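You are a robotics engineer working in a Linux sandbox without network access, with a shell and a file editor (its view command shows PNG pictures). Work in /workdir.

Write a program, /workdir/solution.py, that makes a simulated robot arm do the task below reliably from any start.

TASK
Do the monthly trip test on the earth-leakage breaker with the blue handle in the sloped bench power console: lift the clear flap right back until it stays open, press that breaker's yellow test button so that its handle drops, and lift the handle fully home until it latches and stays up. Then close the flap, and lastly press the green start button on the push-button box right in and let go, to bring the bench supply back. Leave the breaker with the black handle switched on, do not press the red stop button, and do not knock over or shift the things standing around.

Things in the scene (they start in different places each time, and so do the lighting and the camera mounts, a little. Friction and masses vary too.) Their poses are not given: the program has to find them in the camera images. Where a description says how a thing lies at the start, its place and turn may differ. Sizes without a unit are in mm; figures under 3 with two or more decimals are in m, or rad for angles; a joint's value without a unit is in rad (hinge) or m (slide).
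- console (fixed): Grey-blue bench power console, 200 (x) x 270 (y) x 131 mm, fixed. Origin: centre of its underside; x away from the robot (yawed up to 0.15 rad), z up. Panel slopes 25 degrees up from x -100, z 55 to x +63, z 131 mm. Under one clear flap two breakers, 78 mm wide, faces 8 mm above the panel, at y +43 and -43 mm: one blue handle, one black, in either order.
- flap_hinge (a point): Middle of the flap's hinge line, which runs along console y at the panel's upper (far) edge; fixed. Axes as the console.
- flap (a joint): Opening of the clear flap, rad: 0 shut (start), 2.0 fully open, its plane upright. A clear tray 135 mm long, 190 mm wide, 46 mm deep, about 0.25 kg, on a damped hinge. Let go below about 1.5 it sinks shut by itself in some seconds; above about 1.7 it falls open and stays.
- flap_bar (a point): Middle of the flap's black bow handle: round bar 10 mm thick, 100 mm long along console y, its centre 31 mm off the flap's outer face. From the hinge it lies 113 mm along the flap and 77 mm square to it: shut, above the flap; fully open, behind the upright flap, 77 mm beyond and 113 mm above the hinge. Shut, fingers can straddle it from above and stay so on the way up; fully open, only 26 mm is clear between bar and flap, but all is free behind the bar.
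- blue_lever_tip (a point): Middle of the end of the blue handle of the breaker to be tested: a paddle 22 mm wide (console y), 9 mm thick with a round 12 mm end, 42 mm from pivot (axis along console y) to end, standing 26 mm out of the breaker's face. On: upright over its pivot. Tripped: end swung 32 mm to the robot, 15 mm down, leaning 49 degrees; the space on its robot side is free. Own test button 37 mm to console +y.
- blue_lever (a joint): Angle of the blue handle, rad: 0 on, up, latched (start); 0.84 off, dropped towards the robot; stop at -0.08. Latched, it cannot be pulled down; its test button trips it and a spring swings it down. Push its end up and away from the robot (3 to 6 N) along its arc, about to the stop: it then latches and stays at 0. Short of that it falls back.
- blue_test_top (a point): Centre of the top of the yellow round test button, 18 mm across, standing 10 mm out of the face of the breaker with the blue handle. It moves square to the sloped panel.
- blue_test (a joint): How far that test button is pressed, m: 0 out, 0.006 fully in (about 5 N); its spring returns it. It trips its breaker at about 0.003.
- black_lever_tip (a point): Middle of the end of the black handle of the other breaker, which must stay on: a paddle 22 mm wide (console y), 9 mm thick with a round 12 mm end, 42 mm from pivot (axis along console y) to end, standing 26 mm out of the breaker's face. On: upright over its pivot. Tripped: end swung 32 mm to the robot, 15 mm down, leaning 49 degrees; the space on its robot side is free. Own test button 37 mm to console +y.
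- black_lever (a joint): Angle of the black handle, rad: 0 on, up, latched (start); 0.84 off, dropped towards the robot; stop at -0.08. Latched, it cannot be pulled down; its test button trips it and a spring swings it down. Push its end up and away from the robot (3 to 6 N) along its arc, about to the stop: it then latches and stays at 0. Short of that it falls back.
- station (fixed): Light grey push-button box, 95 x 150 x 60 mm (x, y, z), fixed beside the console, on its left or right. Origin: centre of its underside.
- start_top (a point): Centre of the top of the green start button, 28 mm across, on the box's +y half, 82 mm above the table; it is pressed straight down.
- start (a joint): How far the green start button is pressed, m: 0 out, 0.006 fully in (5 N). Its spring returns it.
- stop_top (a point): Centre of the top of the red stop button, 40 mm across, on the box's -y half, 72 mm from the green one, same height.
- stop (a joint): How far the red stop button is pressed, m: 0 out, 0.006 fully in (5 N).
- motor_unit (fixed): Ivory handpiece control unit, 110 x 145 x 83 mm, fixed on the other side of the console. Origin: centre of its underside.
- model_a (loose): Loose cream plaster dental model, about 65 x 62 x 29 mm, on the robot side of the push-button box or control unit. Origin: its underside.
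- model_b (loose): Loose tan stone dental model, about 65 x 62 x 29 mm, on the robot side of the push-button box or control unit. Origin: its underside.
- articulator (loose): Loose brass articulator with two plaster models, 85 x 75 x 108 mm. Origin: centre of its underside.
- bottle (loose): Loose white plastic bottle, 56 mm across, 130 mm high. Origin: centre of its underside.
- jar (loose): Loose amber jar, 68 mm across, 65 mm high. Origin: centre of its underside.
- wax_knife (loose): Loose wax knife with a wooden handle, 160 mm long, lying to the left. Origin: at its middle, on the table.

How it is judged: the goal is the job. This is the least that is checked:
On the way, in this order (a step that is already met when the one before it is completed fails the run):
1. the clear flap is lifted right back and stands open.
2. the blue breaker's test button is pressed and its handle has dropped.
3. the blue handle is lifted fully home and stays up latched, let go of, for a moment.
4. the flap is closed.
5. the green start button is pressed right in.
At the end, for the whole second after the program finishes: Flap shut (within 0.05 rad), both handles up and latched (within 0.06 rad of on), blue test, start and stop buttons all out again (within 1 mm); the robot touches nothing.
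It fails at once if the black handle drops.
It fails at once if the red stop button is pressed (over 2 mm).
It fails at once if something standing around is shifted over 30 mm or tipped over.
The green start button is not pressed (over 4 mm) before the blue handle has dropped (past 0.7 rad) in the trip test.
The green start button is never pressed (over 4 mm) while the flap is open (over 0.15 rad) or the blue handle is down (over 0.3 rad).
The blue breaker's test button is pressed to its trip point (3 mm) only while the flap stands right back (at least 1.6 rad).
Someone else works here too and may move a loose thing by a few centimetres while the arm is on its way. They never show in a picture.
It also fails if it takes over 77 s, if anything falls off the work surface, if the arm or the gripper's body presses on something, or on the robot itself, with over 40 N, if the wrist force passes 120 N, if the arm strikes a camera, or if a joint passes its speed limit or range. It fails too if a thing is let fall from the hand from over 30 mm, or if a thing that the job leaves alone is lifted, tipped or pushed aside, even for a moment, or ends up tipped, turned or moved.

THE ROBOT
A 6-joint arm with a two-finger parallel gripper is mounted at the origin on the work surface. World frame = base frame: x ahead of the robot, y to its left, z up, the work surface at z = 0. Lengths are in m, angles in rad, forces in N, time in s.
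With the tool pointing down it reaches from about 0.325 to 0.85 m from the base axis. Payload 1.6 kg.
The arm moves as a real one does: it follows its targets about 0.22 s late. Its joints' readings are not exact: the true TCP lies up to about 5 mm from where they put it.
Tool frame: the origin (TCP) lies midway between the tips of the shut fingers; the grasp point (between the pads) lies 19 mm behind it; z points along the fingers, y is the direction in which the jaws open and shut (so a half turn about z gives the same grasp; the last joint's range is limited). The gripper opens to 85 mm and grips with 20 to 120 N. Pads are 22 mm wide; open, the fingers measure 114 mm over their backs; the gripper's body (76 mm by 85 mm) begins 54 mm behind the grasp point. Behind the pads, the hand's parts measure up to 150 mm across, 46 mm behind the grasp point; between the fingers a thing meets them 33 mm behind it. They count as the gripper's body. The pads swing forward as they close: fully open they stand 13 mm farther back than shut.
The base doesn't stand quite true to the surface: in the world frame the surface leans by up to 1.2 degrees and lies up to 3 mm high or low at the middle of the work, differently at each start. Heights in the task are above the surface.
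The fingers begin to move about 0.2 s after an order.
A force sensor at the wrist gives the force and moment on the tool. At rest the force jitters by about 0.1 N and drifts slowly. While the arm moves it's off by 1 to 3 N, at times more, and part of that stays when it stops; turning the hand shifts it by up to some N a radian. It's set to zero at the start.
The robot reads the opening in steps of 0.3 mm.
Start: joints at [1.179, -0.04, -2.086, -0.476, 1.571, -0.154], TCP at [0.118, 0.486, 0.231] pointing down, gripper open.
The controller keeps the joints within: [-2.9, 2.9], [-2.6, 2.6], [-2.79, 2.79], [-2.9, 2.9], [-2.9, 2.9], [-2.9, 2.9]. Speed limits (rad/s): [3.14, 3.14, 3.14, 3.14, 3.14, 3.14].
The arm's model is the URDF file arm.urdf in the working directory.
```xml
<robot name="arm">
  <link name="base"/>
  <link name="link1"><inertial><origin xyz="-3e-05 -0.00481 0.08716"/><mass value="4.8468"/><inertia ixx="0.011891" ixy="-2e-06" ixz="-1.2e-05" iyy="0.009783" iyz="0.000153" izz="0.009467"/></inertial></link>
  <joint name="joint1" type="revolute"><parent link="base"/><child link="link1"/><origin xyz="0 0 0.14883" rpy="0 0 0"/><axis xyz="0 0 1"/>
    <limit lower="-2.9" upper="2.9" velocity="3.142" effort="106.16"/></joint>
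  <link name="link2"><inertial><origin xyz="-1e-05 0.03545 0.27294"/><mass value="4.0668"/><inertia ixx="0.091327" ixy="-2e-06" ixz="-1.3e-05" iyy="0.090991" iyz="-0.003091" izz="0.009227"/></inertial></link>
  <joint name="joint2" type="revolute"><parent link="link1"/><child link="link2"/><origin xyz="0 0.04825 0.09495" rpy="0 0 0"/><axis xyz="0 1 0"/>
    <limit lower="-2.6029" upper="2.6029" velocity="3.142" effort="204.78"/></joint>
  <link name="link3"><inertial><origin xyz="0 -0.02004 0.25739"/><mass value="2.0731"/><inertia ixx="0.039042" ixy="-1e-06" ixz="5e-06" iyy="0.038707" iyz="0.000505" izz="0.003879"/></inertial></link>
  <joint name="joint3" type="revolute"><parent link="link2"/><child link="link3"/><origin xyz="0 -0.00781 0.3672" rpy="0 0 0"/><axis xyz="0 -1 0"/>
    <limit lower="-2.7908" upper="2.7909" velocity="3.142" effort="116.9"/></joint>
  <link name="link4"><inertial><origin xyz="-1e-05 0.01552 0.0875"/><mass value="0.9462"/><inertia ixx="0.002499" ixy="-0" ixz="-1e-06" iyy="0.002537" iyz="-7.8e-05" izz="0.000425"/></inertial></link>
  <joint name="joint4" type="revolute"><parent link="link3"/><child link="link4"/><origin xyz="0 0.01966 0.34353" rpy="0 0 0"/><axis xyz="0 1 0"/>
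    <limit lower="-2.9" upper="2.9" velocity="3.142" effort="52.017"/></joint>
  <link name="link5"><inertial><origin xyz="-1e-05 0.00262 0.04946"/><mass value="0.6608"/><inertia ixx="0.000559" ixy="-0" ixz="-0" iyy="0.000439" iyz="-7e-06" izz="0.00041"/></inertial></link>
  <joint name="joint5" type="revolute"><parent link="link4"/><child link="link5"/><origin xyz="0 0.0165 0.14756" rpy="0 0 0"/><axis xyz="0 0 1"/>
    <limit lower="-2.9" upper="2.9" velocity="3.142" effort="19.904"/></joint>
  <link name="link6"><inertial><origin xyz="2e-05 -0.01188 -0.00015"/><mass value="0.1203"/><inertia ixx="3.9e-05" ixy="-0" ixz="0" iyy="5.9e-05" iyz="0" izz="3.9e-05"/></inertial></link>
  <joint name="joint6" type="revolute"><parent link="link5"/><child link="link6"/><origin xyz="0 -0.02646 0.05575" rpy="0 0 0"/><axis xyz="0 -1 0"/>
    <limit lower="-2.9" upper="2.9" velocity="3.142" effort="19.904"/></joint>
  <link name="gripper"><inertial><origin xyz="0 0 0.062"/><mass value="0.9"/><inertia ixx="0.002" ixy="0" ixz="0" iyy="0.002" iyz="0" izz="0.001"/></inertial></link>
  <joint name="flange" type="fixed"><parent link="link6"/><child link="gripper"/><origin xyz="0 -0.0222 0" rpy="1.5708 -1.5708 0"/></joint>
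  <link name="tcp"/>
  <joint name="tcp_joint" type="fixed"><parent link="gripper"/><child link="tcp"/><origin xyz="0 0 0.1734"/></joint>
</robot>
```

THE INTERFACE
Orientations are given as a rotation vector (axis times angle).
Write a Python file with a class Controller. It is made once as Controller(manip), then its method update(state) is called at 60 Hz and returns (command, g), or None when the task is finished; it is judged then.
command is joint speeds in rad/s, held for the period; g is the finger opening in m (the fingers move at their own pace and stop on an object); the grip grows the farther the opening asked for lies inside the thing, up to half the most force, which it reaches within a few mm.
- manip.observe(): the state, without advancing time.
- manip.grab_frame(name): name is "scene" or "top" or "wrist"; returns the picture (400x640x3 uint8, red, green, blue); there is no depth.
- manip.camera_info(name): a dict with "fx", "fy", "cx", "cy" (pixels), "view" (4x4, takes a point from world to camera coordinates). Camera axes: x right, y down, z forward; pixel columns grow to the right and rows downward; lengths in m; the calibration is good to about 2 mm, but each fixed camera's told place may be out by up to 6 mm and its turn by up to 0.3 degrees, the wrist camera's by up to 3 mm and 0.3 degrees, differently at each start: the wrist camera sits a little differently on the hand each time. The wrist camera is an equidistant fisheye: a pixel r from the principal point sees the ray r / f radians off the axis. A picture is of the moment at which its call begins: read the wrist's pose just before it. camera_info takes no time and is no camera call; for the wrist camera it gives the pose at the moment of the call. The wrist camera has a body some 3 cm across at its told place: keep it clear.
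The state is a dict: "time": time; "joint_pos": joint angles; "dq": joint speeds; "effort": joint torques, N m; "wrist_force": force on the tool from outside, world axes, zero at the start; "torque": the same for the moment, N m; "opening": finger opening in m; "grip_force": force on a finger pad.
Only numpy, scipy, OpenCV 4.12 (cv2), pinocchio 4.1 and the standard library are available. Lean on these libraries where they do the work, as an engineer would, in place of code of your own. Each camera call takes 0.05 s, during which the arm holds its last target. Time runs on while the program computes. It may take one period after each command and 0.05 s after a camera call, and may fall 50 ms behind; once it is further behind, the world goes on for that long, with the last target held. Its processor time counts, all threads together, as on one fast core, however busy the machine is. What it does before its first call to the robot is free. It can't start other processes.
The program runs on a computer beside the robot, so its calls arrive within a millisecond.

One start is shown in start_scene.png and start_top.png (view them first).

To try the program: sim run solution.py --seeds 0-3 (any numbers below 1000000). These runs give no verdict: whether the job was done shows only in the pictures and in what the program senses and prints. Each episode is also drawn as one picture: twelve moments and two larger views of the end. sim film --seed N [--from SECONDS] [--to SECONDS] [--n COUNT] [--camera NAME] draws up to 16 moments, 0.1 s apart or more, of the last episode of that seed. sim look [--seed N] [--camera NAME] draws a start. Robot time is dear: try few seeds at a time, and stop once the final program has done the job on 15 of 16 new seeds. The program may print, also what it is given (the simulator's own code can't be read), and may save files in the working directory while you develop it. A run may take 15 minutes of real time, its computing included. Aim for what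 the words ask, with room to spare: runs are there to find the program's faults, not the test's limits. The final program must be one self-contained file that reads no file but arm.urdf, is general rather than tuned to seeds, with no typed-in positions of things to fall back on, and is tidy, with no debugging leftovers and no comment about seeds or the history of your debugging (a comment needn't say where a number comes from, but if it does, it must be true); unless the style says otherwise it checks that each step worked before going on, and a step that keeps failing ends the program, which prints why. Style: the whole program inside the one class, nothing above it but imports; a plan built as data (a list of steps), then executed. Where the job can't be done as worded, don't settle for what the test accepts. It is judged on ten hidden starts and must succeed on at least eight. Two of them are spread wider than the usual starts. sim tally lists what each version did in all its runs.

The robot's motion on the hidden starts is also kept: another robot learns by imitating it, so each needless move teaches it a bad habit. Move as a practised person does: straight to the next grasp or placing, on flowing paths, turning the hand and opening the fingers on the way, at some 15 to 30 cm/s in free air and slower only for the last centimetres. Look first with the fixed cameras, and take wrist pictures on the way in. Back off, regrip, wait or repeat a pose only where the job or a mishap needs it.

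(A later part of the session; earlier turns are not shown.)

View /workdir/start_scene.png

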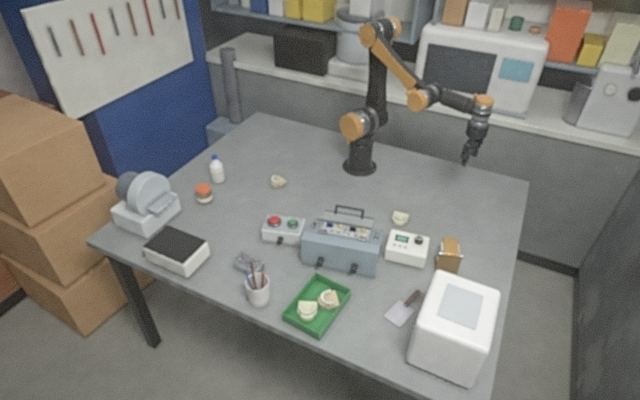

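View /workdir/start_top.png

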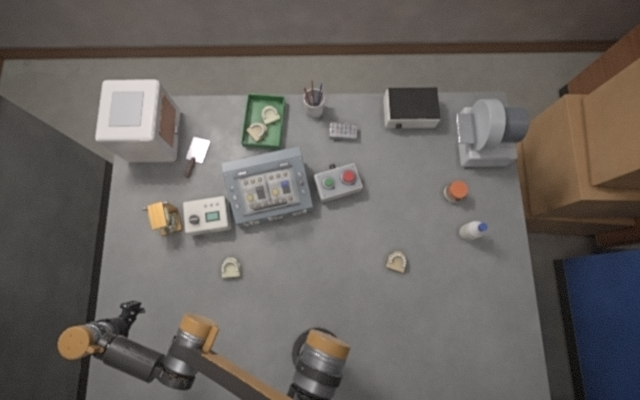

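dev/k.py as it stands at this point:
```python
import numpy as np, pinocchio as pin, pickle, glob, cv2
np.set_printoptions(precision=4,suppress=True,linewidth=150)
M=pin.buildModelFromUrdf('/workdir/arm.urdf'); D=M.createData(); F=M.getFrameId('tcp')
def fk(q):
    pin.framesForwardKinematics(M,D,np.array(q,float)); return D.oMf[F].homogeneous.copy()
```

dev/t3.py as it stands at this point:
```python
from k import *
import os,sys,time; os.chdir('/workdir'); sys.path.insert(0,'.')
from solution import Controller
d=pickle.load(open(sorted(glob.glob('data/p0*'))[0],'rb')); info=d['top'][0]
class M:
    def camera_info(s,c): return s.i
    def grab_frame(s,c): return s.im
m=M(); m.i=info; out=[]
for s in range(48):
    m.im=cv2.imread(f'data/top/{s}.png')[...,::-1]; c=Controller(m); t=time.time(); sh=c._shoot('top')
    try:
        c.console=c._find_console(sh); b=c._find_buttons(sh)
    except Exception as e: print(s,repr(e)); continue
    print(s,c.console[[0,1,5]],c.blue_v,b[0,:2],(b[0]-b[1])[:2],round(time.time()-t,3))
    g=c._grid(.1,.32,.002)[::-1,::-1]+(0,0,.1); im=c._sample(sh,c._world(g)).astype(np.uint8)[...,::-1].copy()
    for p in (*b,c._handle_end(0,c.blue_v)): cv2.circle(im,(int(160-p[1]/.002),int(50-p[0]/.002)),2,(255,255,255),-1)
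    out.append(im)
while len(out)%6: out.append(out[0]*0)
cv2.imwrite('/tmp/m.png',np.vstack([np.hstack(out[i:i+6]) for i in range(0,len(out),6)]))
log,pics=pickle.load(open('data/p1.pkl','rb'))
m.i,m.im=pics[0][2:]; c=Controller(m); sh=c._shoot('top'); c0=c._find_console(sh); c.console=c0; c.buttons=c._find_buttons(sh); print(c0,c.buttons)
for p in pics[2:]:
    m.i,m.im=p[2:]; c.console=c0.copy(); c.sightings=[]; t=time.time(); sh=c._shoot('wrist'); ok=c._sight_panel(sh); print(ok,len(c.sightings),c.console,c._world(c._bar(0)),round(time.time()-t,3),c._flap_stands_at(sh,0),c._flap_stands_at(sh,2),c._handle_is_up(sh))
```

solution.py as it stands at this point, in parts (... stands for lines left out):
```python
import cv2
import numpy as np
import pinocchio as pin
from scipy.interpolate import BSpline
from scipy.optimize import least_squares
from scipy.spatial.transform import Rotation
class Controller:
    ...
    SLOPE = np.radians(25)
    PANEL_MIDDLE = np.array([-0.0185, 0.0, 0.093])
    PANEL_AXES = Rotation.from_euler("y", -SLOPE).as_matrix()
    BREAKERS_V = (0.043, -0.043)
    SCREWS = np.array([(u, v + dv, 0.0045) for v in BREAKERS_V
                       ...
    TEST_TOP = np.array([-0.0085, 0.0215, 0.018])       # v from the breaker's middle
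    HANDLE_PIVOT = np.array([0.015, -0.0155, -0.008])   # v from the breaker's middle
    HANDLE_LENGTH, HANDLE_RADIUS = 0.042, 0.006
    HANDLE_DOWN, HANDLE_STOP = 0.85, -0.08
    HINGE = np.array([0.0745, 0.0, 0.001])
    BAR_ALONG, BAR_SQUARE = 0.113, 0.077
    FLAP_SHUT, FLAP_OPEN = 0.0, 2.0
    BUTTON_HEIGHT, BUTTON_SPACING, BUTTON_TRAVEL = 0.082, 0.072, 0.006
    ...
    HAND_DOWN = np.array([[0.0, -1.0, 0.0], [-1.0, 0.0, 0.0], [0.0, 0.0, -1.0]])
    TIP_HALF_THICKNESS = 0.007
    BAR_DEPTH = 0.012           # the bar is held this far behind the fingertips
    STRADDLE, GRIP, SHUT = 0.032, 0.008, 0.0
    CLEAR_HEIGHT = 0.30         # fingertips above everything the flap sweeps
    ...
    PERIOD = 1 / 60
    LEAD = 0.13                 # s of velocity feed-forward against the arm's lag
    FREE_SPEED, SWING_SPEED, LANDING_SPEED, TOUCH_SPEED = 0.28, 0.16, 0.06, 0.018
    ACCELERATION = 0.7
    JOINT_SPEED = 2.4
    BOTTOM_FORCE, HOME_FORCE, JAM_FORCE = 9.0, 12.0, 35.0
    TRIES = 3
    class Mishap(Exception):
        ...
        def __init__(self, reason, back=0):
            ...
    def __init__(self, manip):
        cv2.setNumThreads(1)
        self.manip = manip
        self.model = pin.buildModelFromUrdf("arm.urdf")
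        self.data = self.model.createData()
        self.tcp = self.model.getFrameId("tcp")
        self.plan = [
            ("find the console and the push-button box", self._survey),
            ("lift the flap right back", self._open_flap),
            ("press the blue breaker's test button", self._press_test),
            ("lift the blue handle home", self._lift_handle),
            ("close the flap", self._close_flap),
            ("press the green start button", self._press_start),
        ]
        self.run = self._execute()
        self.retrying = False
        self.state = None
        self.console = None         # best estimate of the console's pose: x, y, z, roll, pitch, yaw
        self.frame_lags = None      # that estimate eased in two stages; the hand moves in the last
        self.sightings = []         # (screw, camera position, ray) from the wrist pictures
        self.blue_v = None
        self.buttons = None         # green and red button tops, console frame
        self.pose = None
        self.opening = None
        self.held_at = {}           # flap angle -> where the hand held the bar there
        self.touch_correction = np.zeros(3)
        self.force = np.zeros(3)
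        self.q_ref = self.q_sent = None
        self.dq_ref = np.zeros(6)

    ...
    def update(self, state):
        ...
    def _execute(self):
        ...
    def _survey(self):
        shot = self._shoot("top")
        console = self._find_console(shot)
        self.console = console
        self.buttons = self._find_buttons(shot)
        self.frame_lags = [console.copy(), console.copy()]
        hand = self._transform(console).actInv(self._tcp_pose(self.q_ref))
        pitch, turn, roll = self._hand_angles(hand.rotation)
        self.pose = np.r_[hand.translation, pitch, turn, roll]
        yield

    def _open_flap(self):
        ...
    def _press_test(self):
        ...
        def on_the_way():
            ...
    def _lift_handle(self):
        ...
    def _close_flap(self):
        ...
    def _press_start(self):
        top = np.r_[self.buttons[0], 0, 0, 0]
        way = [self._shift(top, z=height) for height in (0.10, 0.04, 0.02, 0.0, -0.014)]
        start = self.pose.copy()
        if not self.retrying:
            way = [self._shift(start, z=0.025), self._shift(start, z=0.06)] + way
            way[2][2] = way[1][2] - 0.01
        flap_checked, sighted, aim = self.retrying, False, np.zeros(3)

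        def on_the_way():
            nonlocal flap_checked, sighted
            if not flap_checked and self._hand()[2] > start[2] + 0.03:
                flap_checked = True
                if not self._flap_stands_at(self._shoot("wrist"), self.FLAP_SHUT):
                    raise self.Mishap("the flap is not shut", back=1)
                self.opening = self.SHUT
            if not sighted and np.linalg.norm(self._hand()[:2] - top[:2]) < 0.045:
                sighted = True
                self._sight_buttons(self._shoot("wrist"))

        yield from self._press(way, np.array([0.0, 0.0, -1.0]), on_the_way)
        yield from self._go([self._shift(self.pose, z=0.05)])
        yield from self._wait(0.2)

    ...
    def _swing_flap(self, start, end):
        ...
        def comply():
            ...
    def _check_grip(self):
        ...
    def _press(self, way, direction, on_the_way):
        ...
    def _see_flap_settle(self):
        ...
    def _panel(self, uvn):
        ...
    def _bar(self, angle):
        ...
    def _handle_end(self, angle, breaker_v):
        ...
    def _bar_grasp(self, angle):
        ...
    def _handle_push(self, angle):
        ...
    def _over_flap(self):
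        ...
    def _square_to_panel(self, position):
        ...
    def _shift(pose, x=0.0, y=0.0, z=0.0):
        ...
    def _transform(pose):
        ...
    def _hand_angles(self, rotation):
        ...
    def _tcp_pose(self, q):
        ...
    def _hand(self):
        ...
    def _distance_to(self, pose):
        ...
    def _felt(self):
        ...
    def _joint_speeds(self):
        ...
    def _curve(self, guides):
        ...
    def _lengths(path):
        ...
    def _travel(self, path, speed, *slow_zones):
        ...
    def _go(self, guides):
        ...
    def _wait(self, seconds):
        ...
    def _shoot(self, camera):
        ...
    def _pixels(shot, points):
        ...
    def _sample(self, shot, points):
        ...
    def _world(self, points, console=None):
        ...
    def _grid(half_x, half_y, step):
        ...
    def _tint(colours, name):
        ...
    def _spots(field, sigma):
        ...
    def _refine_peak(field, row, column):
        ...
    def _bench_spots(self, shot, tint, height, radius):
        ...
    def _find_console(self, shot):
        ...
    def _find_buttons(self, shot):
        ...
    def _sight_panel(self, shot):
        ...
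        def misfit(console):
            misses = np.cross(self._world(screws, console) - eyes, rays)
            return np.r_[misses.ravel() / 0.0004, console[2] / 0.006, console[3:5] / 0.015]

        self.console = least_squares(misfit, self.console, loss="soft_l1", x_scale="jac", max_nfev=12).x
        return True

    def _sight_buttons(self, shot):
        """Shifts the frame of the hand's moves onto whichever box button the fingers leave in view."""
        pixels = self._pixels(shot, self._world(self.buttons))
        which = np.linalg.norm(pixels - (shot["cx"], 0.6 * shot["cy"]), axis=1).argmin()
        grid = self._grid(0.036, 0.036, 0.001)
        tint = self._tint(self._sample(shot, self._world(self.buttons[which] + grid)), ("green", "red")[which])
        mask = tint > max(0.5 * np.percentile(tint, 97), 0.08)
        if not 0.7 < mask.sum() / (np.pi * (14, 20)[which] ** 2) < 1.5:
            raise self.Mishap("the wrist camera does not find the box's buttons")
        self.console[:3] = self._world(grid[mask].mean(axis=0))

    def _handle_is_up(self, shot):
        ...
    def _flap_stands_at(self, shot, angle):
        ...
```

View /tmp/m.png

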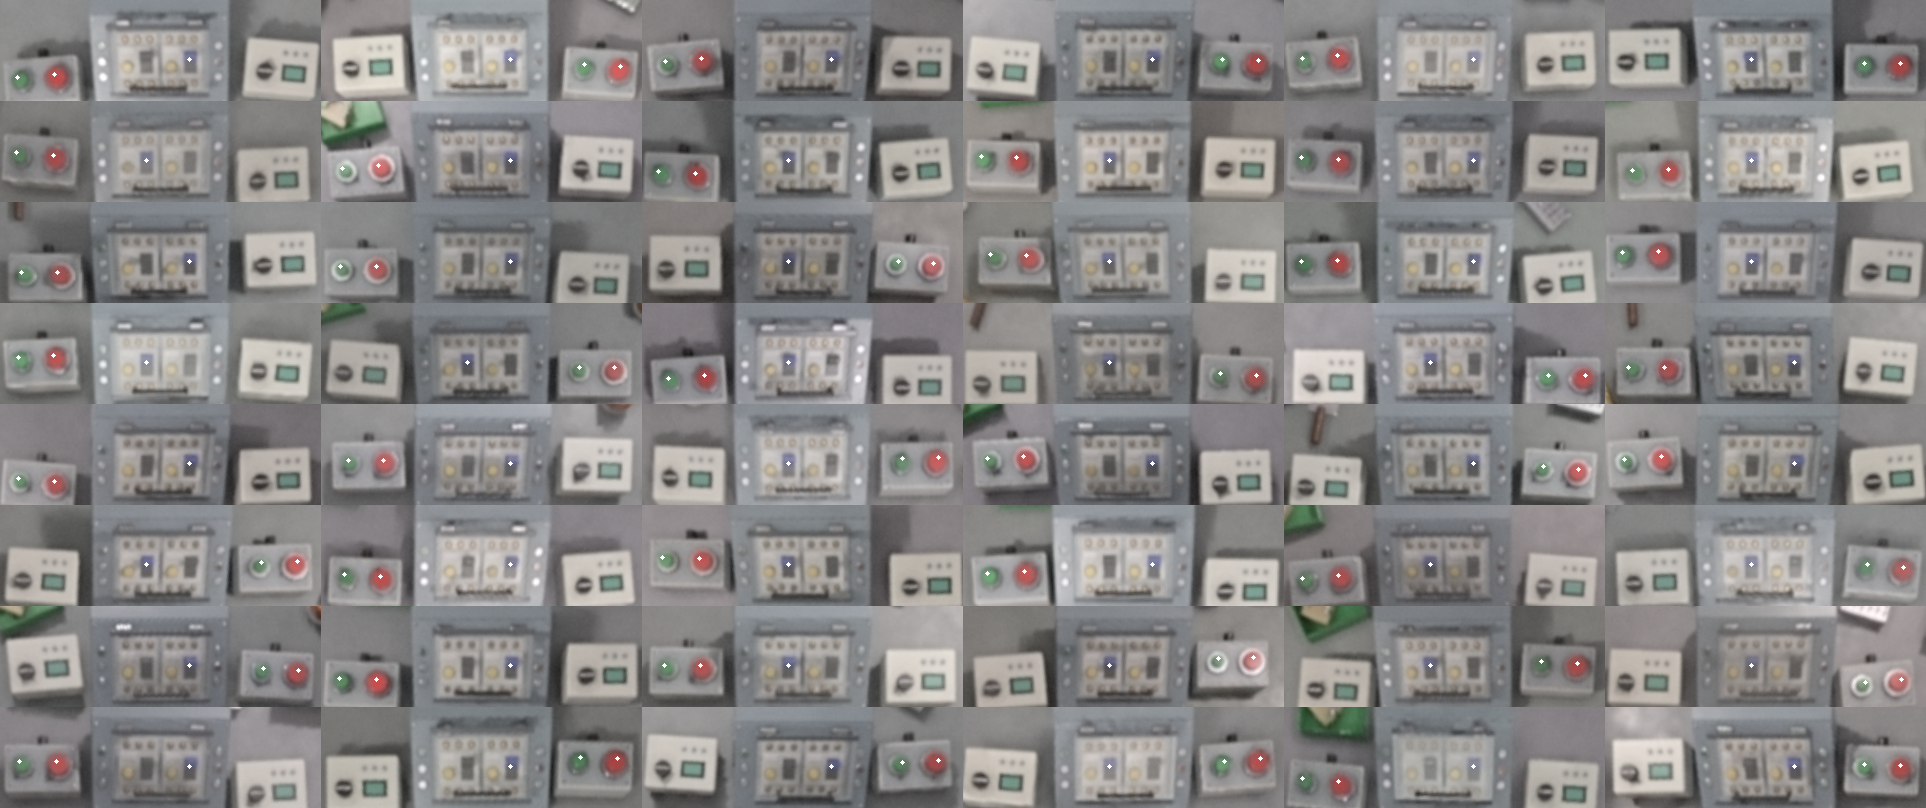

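```bash
cd /workdir/dev; cat > t4.py <<'E'
from k import *
import os,sys,time; os.chdir('/workdir'); sys.path.insert(0,'.')
from solution import Controller
class M:
    def camera_info(s,c): return s.i
    def grab_frame(s,c): return s.im
m=M();log,pics=pickle.load(open('data/p1.pkl','rb')); c=Controller(m); c.console=np.array([0.6083,0.1413,-0.0051,-0.0023,0.0285,0.0791]); out=[]
for p in pics[4:9]:
    m.i,m.im=p[2:]; sh=c._shoot('wrist'); grid=c._grid(.06,.085,.001)+(0,0,.0045); col=c._sample(sh,c._world(c._panel(grid)))
    radius=np.linalg.norm(c._grid(.008,.008,.001),axis=-1)
    for ch,rs,vs in ((2,(0.003, 0.0045, 0.0055, 0.007), (0.45, 0, 0, 1)),(2,(0.003, 0.004, 0.005, 0.0065), (0.3, 0, 0, 1)),(2,(0.002, 0.004, 0.0046, 0.006), (0.5, 0, 0, 1)),(1,(0.0025, 0.004, 0.0048, 0.006), (0.7, 0, 0, 1))):
        t=np.interp(radius,rs,vs).astype(np.float32); mt=np.pad(cv2.matchTemplate(col[...,ch].copy(),t,cv2.TM_CCOEFF_NORMED),8)
        cells=np.round((c.SCREWS-grid[0,0])[:,:2]/.001).astype(int); print(np.array([mt[r-2:r+3,k-2:k+3].max() for r,k in cells]).round(2))
    print()
    out.append(np.vstack([col[...,::-1],np.repeat(col[...,2:],3,2)]).astype(np.uint8))
cv2.imwrite('/tmp/m.png',cv2.resize(np.hstack(out),None,fx=2.2,fy=2.2))
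E
python t4.py
```

View /tmp/m.png

```text
[0.9  0.86 0.85 0.84 0.66 0.78 0.92 0.92 0.93 0.5  0.85 0.87]
[0.77 0.75 0.7  0.74 0.56 0.66 0.85 0.83 0.84 0.49 0.79 0.79]
[0.64 0.63 0.57 0.62 0.48 0.54 0.74 0.71 0.71 0.45 0.68 0.68]
[0.49 0.45 0.35 0.49 0.3  0.37 0.68 0.64 0.63 0.37 0.62 0.61]

[0.83 0.81 0.78 0.74 0.76 0.3  0.9  0.9  0.88 0.81 0.46 0.74]
[0.67 0.64 0.6  0.6  0.66 0.27 0.82 0.77 0.73 0.72 0.39 0.62]
[0.54 0.53 0.49 0.51 0.57 0.26 0.7  0.64 0.59 0.61 0.34 0.53]
[0.26 0.23 0.21 0.26 0.37 0.09 0.58 0.5  0.35 0.5  0.21 0.32]

[0.85 0.86 0.85 0.76 0.73 0.29 0.87 0.89 0.89 0.86 0.42 0.74]
[0.71 0.71 0.68 0.66 0.61 0.3  0.77 0.76 0.75 0.76 0.31 0.62]
[0.59 0.59 0.57 0.55 0.55 0.29 0.66 0.63 0.61 0.64 0.27 0.55]
[0.33 0.36 0.34 0.28 0.29 0.23 0.5  0.46 0.4  0.51 0.11 0.27]

[0.91 0.9  0.88 0.8  0.76 0.44 0.92 0.92 0.93 0.5  0.86 0.87]
[0.77 0.76 0.71 0.67 0.6  0.36 0.83 0.82 0.83 0.49 0.78 0.78]
[0.62 0.62 0.56 0.54 0.49 0.3  0.7  0.68 0.69 0.44 0.66 0.65]
[0.45 0.41 0.3  0.34 0.24 0.12 0.61 0.59 0.58 0.36 0.58 0.55]

[0.46 0.48 0.49 0.85 0.82 0.87 0.48 0.48 0.5  0.87 0.87 0.9 ]
[0.34 0.35 0.32 0.76 0.74 0.79 0.43 0.42 0.4  0.83 0.8  0.85]
[0.27 0.27 0.24 0.67 0.64 0.69 0.39 0.36 0.34 0.75 0.7  0.75]
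[-0.   -0.09 -0.13  0.57  0.51  0.6   0.25  0.21  0.13  0.7   0.65  0.71]
```

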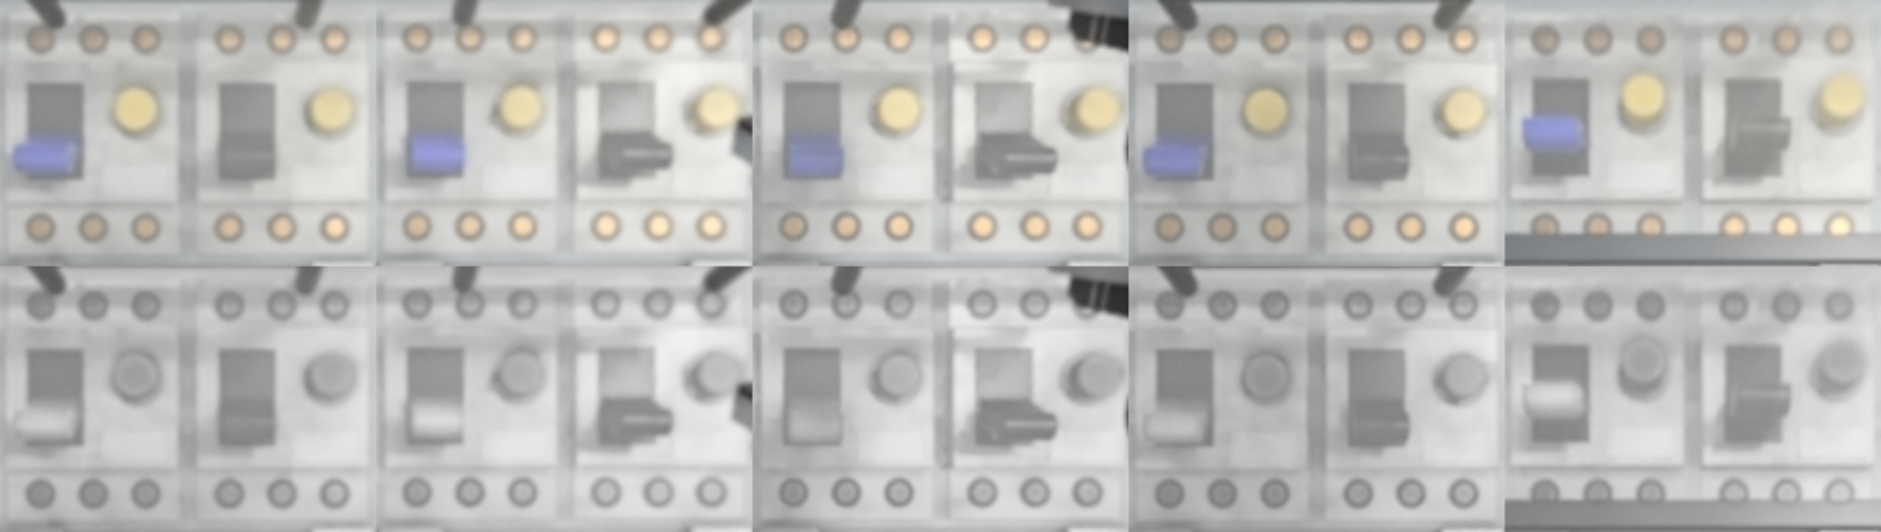

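```bash
cd /workdir; python - <<'E'
s=open('solution.py').read()
s=s.replace("""        self.buttons = None         # green and red button tops, console frame
""","""        self.button_offsets = None  # from the panel's middle to the green and red buttons, world axes
""")
s=s.replace("""        self.buttons = self._find_buttons(shot)
""","""        self.button_offsets = self._world(self._find_buttons(shot)) - self._world(self.PANEL_MIDDLE)
""")
s=s.replace("""        top = np.r_[self.buttons[0], 0, 0, 0]
""","""        buttons = (self.PANEL_MIDDLE + self.button_offsets @ self._transform(self.console).rotation)
        buttons[:, 2] = self.BUTTON_HEIGHT
        top = np.r_[buttons[0], 0, 0, 0]
""").replace("sighted, aim = self.retrying, False, np.zeros(3)","sighted = self.retrying, False")
s=s.replace("""self._sight_buttons(self._shoot("wrist"))""","""self._sight_buttons(self._shoot("wrist"), buttons)""").replace("def _sight_buttons(self, shot):","def _sight_buttons(self, shot, buttons):").replace("self.buttons","buttons")
open('solution.py','w').write(s)
E
cat > dev/wrap.txt <<'E'

import pickle as _pk, time as _t
_Base=Controller
class Controller(_Base):
    def __init__(s,m):
        super().__init__(m); s.L=[]; s.S=[]
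    def _shoot(s,c):
        sh=super()._shoot(c); s.S.append(dict(sh,image=sh['image'].astype(np.uint8),t=s.state['time'],console=None if s.console is None else s.console.copy(),blue=s.blue_v,step=s.run.gi_frame.f_locals['index'])); return sh
    def _sight_panel(s,sh):
        n=len(s.sightings); r=super()._sight_panel(sh); print('  panel',r,len(s.sightings)-n,s.console.round(4)); return r
    def _sight_buttons(s,*a):
        c=s.console.copy(); super()._sight_buttons(*a); print('  button shift',((s.console-c)[:3]*1000).round(1))
    def dump(s): _pk.dump((s.L,s.S),open(f'data/run_{_t.time():.2f}.pkl','wb'))
    def update(s,st):
        try: r=super().update(st)
        except Exception: s.dump(); raise
        if r is None: print('  touch',(s.touch_correction*1000).round(1)); s.dump(); return r
        if s.pose is not None: s.L.append(dict(st,pose=s.pose.copy(),hand=s._hand(),felt=s._felt(),cmd=r[0],g=r[1],step=s.run.gi_frame.f_locals['index']))
        return r
E
cat > dev/go.sh <<'E'
cd /workdir; cat solution.py dev/wrap.txt $2 > dev/logged.py; sim run dev/logged.py --seeds $1
E
cat > dev/plot.py <<'E'
from k import *
import sys
f=sorted(glob.glob('/workdir/data/run_*'))[int(sys.argv[1])]; L,S=pickle.load(open(f,'rb'))
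t=np.array([l['time'] for l in L]); A=lambda k:np.array([l[k] for l in L])
t0,t1=(float(sys.argv[2]),float(sys.argv[3])) if len(sys.argv)>2 else (0,t[-1])
W=1800;H=260;cols=[(0,0,220),(0,160,0),(220,0,0),(0,160,200),(200,0,200),(90,90,90)]
def pl(Y,name):
    Y=Y.reshape(len(t),-1); m=(t>=t0)&(t<=t1); im=np.full((H,W,3),255,np.uint8); lo,hi=Y[m].min(),Y[m].max()+1e-9
    X=lambda x:60+(x-t0)/(t1-t0)*(W-70); Z=lambda y:H-20-(y-lo)/(hi-lo)*(H-30)
    for x in np.arange(np.ceil(t0),t1): cv2.line(im,(int(X(x)),0),(int(X(x)),H),(225,)*3); cv2.putText(im,str(int(x)),(int(X(x)),H-4),0,.4,(0,0,0))
    for y in np.linspace(lo,hi,6): cv2.line(im,(60,int(Z(y))),(W,int(Z(y))),(225,)*3); cv2.putText(im,f'{y:.1f}',(0,int(Z(y))+4),0,.4,(0,0,0))
    for j in range(Y.shape[1]): cv2.polylines(im,[np.c_[X(t[m]),Z(Y[m,j])].astype(np.int32)],False,cols[j],1,cv2.LINE_AA)
    cv2.putText(im,name,(70,14),0,.5,(0,0,0)); return im
h=A('hand'); v=np.linalg.norm(np.gradient(cv2.blur(h,(1,5)),t,axis=0),axis=1)
cv2.imwrite('/tmp/p.png',np.vstack([pl(h*1000,'hand'),pl(v*1000,'speed'),pl(A('felt'),'force'),pl(np.c_[A('opening')*1000,A('grip_force')],'open,grip'),pl(A('cmd'),'cmd')]))
I=[s['image'][...,::-1] for s in S]
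while len(I)%3: I.append(I[0]*0)
cv2.imwrite('/tmp/m.png',np.vstack([np.hstack(I[i:i+3]) for i in range(0,len(I),3)]))
E
sh dev/go.sh 1; cd dev; python plot.py -1
```

View /tmp/p.png

View /tmp/m.png

```text
seed 1: ran (17.16 s, 0.09 s of it while the program computed)
  peaks (forces smoothed over 0.04 s; joint_speed as a share of its limit): {'wrist_N': 45.09, 'joint_speed': 0.38}
  printed:
    0.2 s, done: find the console and the push-button box
      panel True 11 [ 0.6095  0.1421 -0.0047  0.0065  0.0171  0.0836]
      panel True 10 [ 0.6083  0.1405 -0.005  -0.0083  0.0278  0.0771]
      panel True 9 [ 0.608   0.1403 -0.005  -0.0109  0.0301  0.0763]
    4.2 s, failed to lift the flap right back: the flap jams
      panel True 11 [ 0.6079  0.1403 -0.0052 -0.0108  0.0317  0.077 ]
      panel True 10 [ 0.6078  0.1402 -0.0052 -0.0111  0.0325  0.077 ]
      panel True 8 [ 0.6077  0.1402 -0.0052 -0.0112  0.0328  0.0769]
    9.9 s, failed to lift the flap right back: the flap jams
      panel True 11 [ 0.6077  0.1403 -0.0052 -0.0111  0.0334  0.0771]
      panel True 10 [ 0.6076  0.1402 -0.0052 -0.0111  0.0336  0.0772]
      panel True 8 [ 0.6076  0.1402 -0.0052 -0.0112  0.0338  0.0771]
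    15.6 s, failed to lift the flap right back: the flap jams
    giving up after 3 tries
      touch [0. 0. 0.]
seed 1 drawn, picture: /workdir/pics/film_4_1.png
1 run
```

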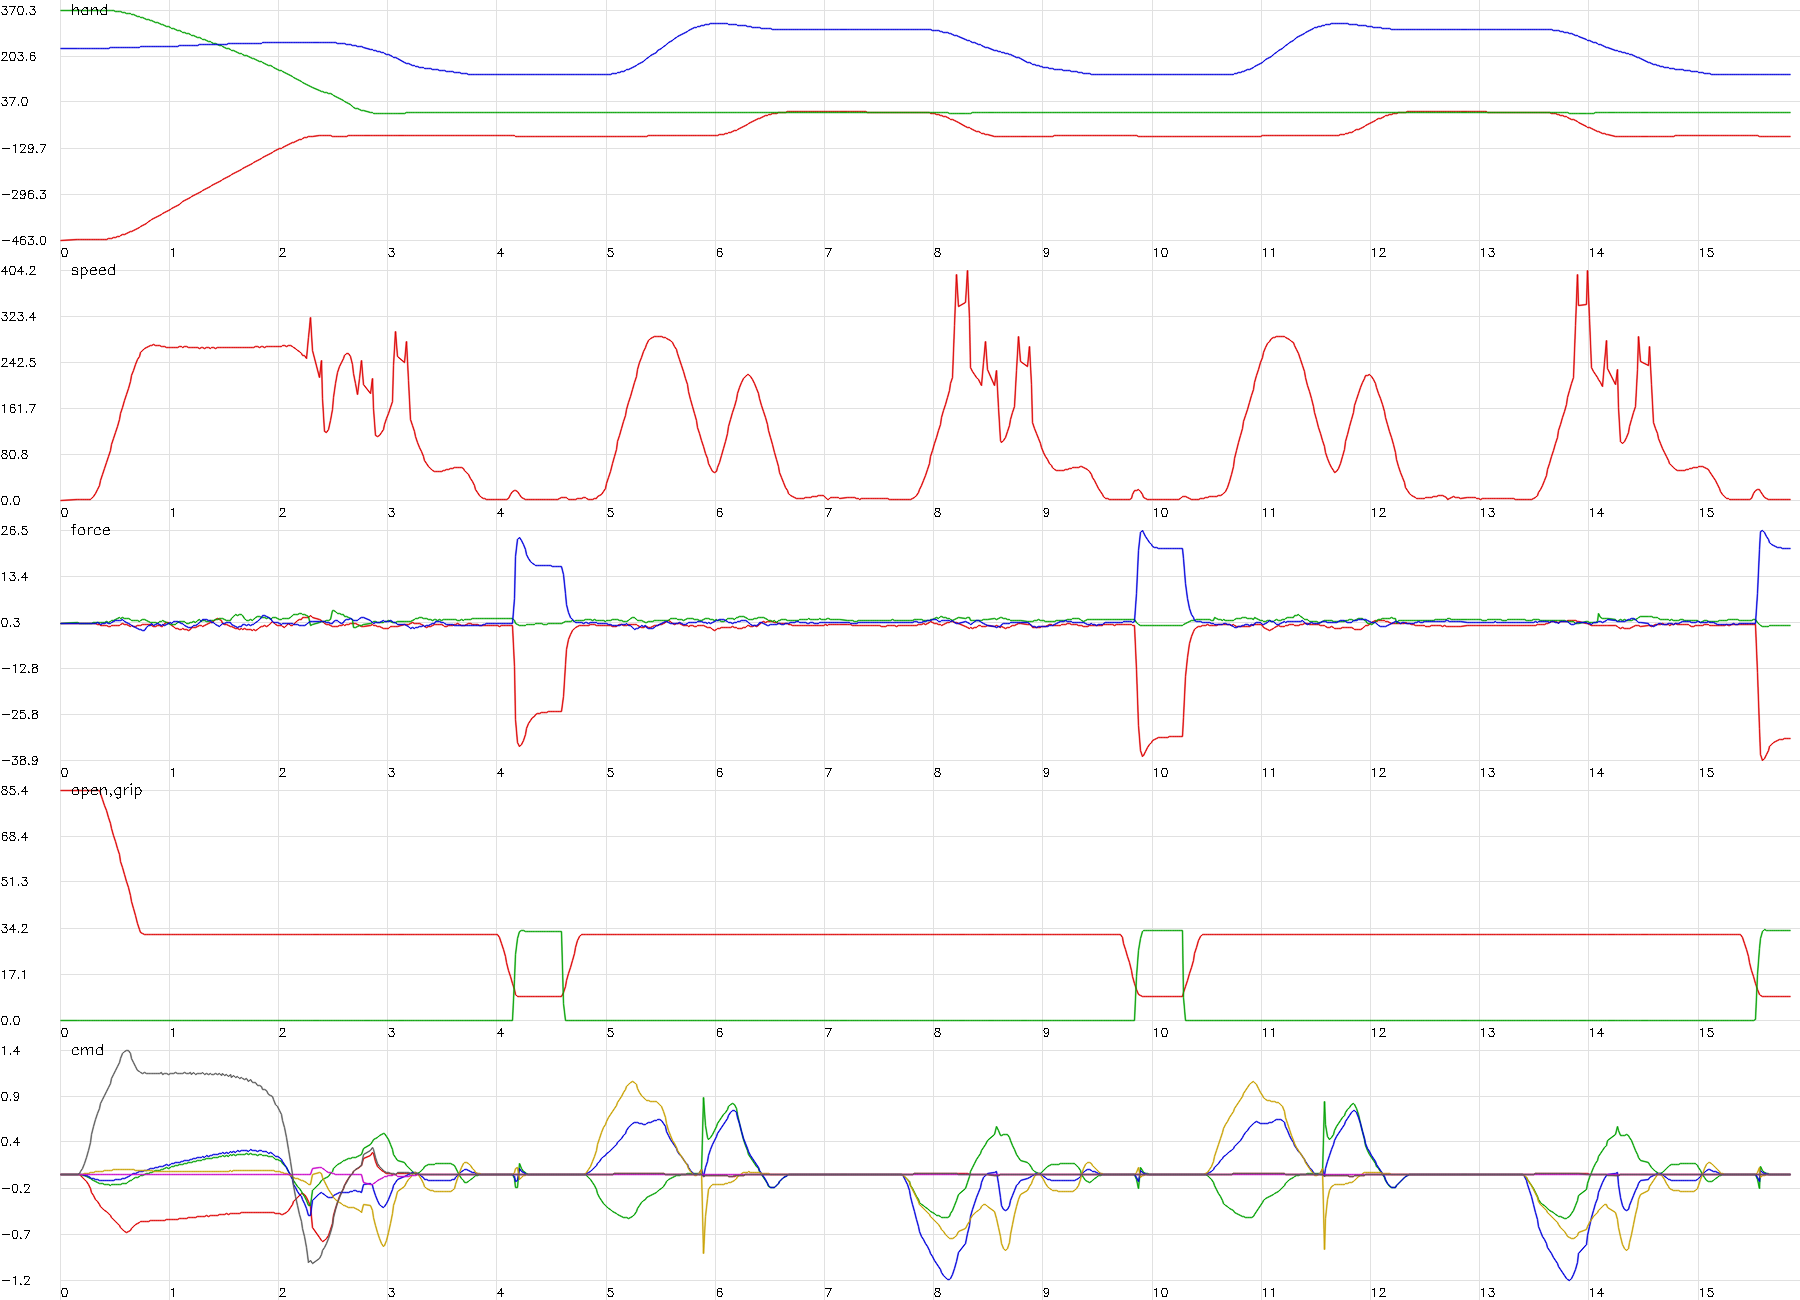

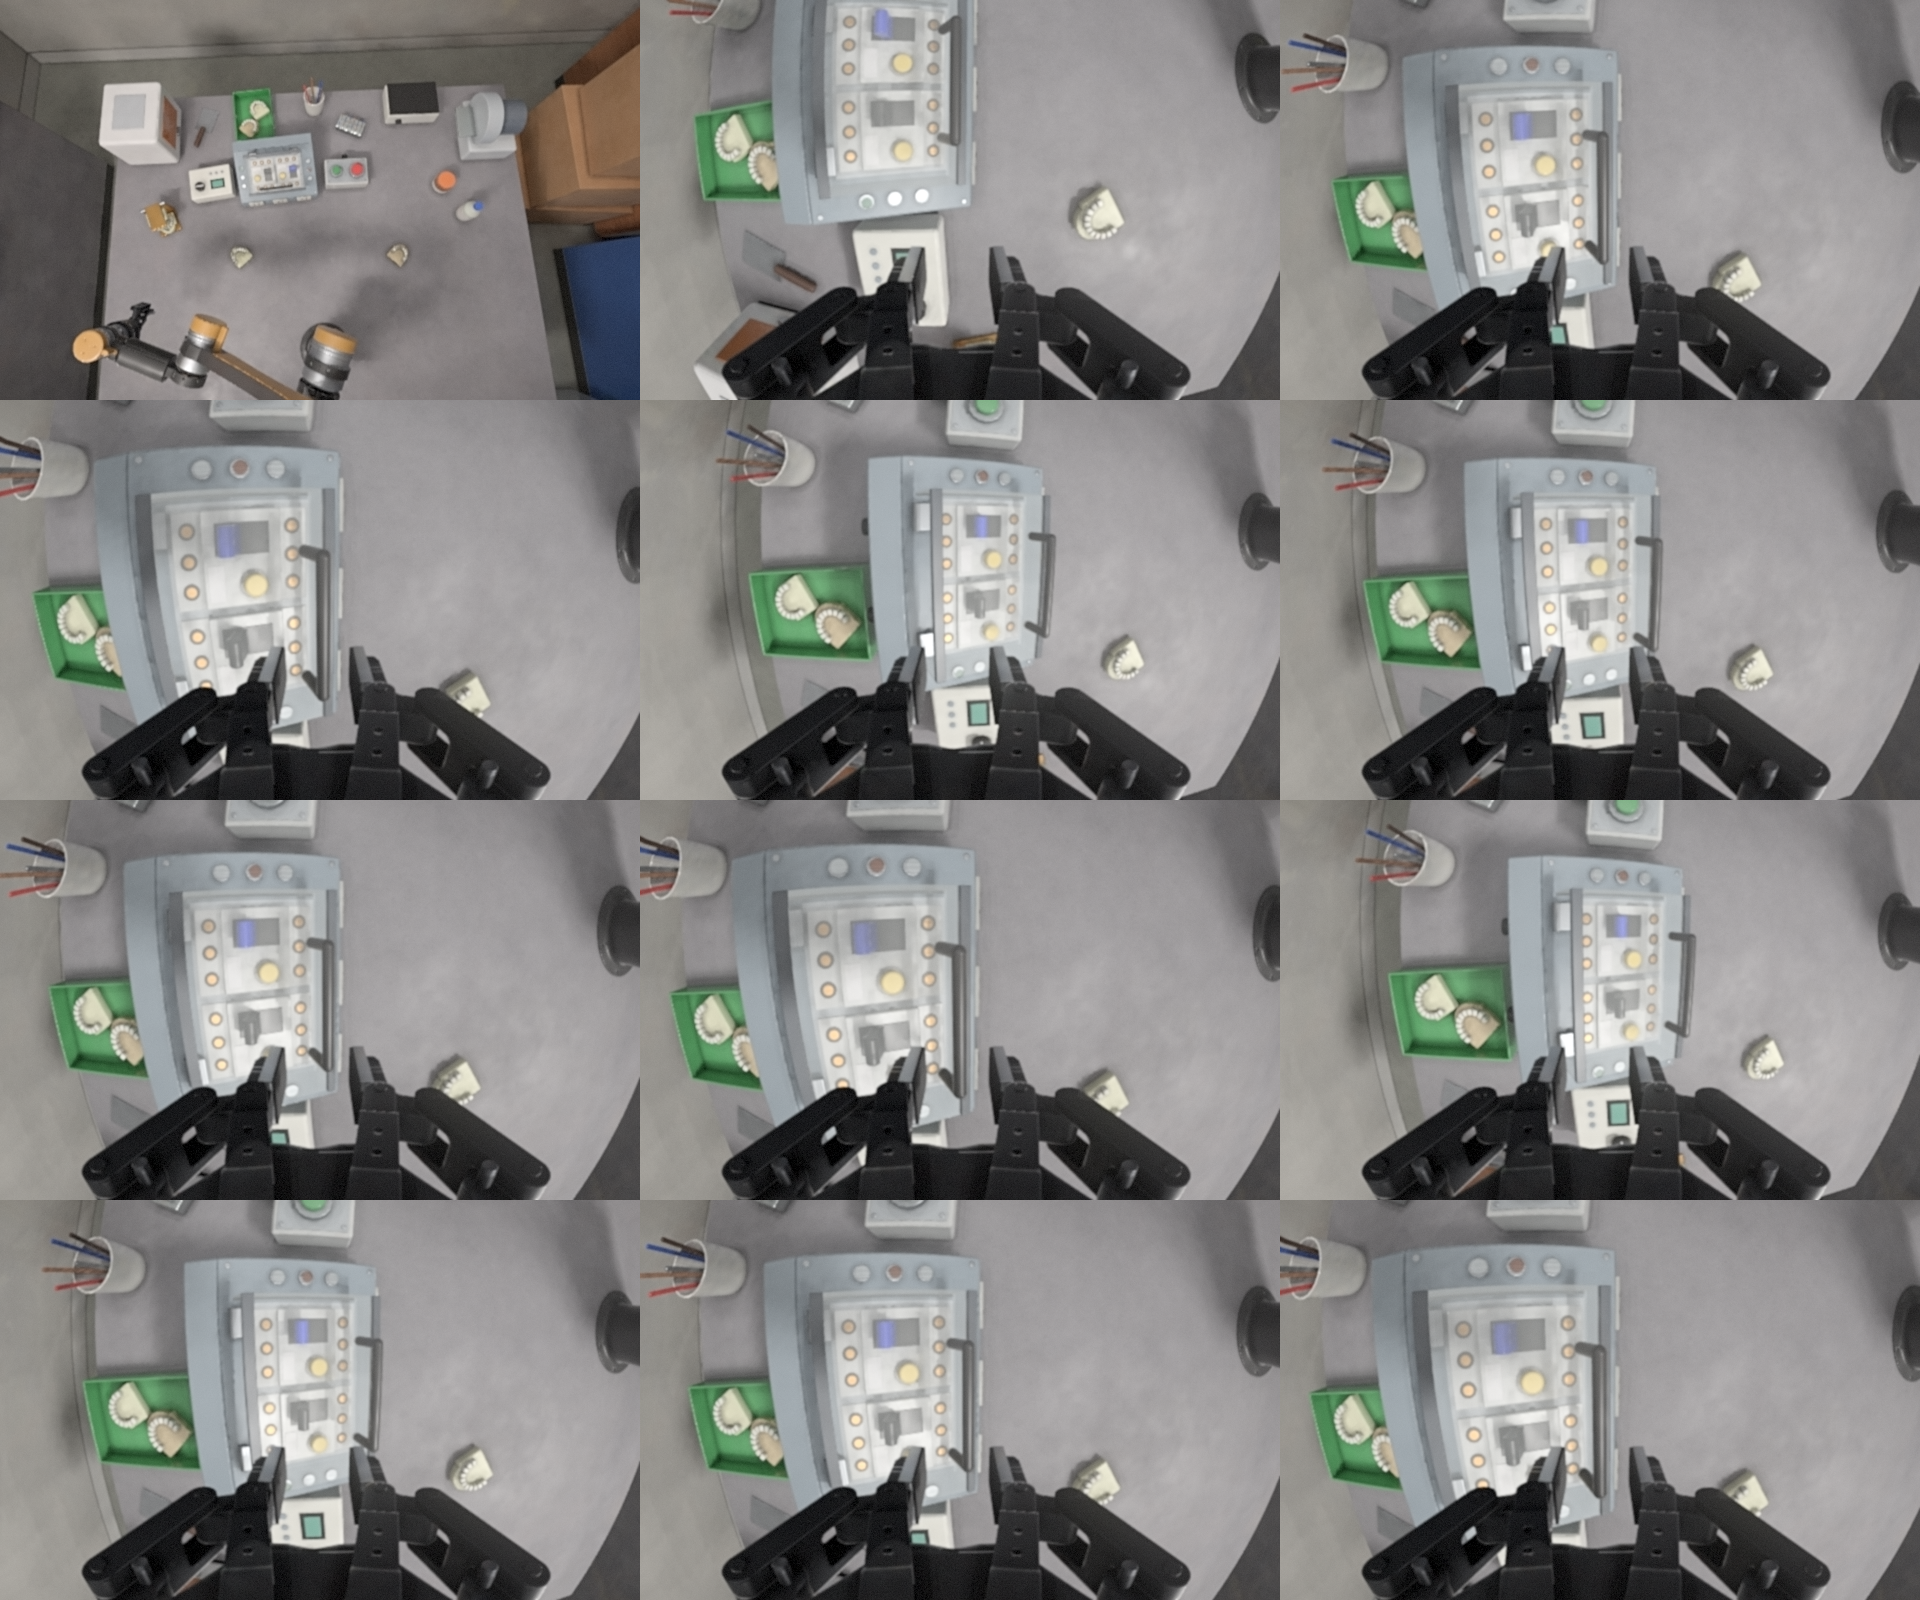

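```bash
cd /workdir; mkdir -p data/wr; for s in 0 1 2 3 5 7 13 18 22 29; do f=$(sim look --seed $s --camera wrist | awk '{print $2}'); mv $f data/wr/$s.png; done; cd dev; cat > t5.py <<'E'
from k import *
import os,sys,time; os.chdir('/workdir'); sys.path.insert(0,'.')
from solution import Controller
class M:
    def camera_info(s,c): return s.i
    def grab_frame(s,c): return s.im
m=M(); d=pickle.load(open(sorted(glob.glob('data/p0*'))[0],'rb')); m.i=d['wrist'][0]; T=fk(d['st']['joint_pos']); c=Controller(m); out=[]
for s in (0,1,2,3,5,7,13,18,22,29):
    m.im=cv2.imread(f'data/wr/{s}.png')[...,::-1]; sh=c._shoot('wrist')
    g=c._grid(.03,.07,.00025); P=np.stack([g[...,2]-.011,g[...,1],-g[...,0]-.025],-1)
    col=c._sample(sh,P@T[:3,:3].T+T[:3,3]); im=col[...,::-1].astype(np.uint8).copy(); out.append(im)
    for z0,z1 in ((-.026,-.018),(-.034,-.026)):
        rows=(P[:,0,2]>z0)&(P[:,0,2]<z1); pr=np.log(col[rows].mean((0,2))+10); gr=np.gradient(pr); y=P[0,:,1]
        a=y[np.argmax(gr*(abs(y+.0425)<.007))]; b=y[np.argmax(-gr*(abs(y-.0425)<.007))]; print(s,round((a+b)*500,2),round((b-a)*1000,2),end='   ')
    print()
cv2.imwrite('/tmp/m.png',np.vstack([np.hstack(out[i:i+2]) for i in range(0,10,2)]))
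L,S=pickle.load(open(sorted(glob.glob('data/run_*'))[-1],'rb'))
for l in L:
    if 4.05<l['time']<4.4: print(round(l['time'],2),round(l['opening']*1000,1),round(l['grip_force'],1),l['felt'],l['hand']*1000,l['pose'][:3]*1000)
E
python t5.py
```

View /tmp/m.png

```text
0 1.25 85.0   0 1.25 85.0   
1 -1.5 85.5   1 -1.5 85.5   
2 1.25 84.5   2 1.25 84.0   
3 1.0 87.0   3 0.87 86.75   
5 1.0 89.0   5 1.12 89.25   
7 0.0 87.0   7 -0.25 87.0   
13 2.25 86.5   13 2.12 86.25   
18 0.88 85.25   18 1.0 85.0   
22 1.25 85.5   22 1.25 85.5   
29 1.13 85.25   29 1.25 85.0   
4.06 26.2 0.0 [-0.6797  1.3204 -0.0968] [-85.7014  -0.9625 135.4375] [-86.3571   0.     135.4212]
4.08 23.8 0.0 [-0.6605  1.2854 -0.1879] [-85.7012  -0.9657 135.4358] [-86.3571   0.     135.4212]
4.09 21.3 0.0 [-0.664   1.3385 -0.1839] [-85.6975  -0.9677 135.4404] [-86.3571   0.     135.4212]
4.11 18.6 0.0 [-0.5512  1.3272 -0.1637] [-85.698   -0.9675 135.4409] [-86.3571   0.     135.4212]
4.12 16.1 0.0 [-0.6461  1.2649 -0.2089] [-85.7031  -0.9685 135.4339] [-86.3571   0.     135.4212]
4.14 13.7 0.0 [-0.6456  1.3164 -0.174 ] [-85.6974  -0.9705 135.4394] [-86.3571   0.     135.4212]
4.16 11.5 15.0 [-12.1972   0.6309   7.0838] [-86.0647  -0.9524 135.2002] [-86.4019   0.     135.4508]
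4.17 9.6 24.4 [-27.3225  -0.0867  19.089 ] [-86.7251  -0.9465 134.8701] [-86.5477   0.     135.5646]
4.19 8.7 30.1 [-33.9098  -0.4474  23.8539] [-86.9712  -0.9619 134.9927] [-86.7335   0.     135.7315]
4.21 8.7 32.9 [-35.1286  -0.6116  24.3157] [-87.0514  -0.9654 135.0707] [-86.7335   0.     135.7315]
4.22 8.7 33.3 [-34.6695  -0.6466  23.6676] [-87.0829  -0.9664 135.1056] [-86.7335   0.     135.7315]
4.24 8.7 33.2 [-33.2825  -0.5594  22.3844] [-87.1172  -0.9693 135.1378] [-86.7335   0.     135.7315]
4.26 8.7 33.0 [-31.5451  -0.5816  20.8643] [-87.144   -0.9679 135.1608] [-86.7335   0.     135.7315]
4.28 8.7 32.9 [-29.9048  -0.4845  19.4691] [-87.1604  -0.97   135.1747] [-86.7335   0.     135.7315]
4.29 8.7 32.9 [-28.5907  -0.385   18.4078] [-87.1687  -0.9704 135.1834] [-86.7335   0.     135.7315]
4.31 8.7 32.9 [-27.5961  -0.3835  17.6615] [-87.1768  -0.9691 135.1856] [-86.7335   0.     135.7315]
4.33 8.7 32.8 [-26.919   -0.3316  17.1155] [-87.1777  -0.9714 135.1898] [-86.7335   0.     135.7315]
4.34 8.7 32.8 [-26.4288  -0.3019  16.7341] [-87.1803  -0.9728 135.1899] [-86.7335   0.     135.7315]
4.36 8.7 32.8 [-26.0286  -0.2083  16.5431] [-87.1852  -0.97   135.1873] [-86.7335   0.     135.7315]
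4.38 8.7 32.8 [-25.7131  -0.1675  16.438 ] [-87.1863  -0.9709 135.19  ] [-86.7335   0.     135.7315]
4.39 8.7 32.8 [-25.5719  -0.1772  16.343 ] [-87.1856  -0.9704 135.1922] [-86.7335   0.     135.7315]
```

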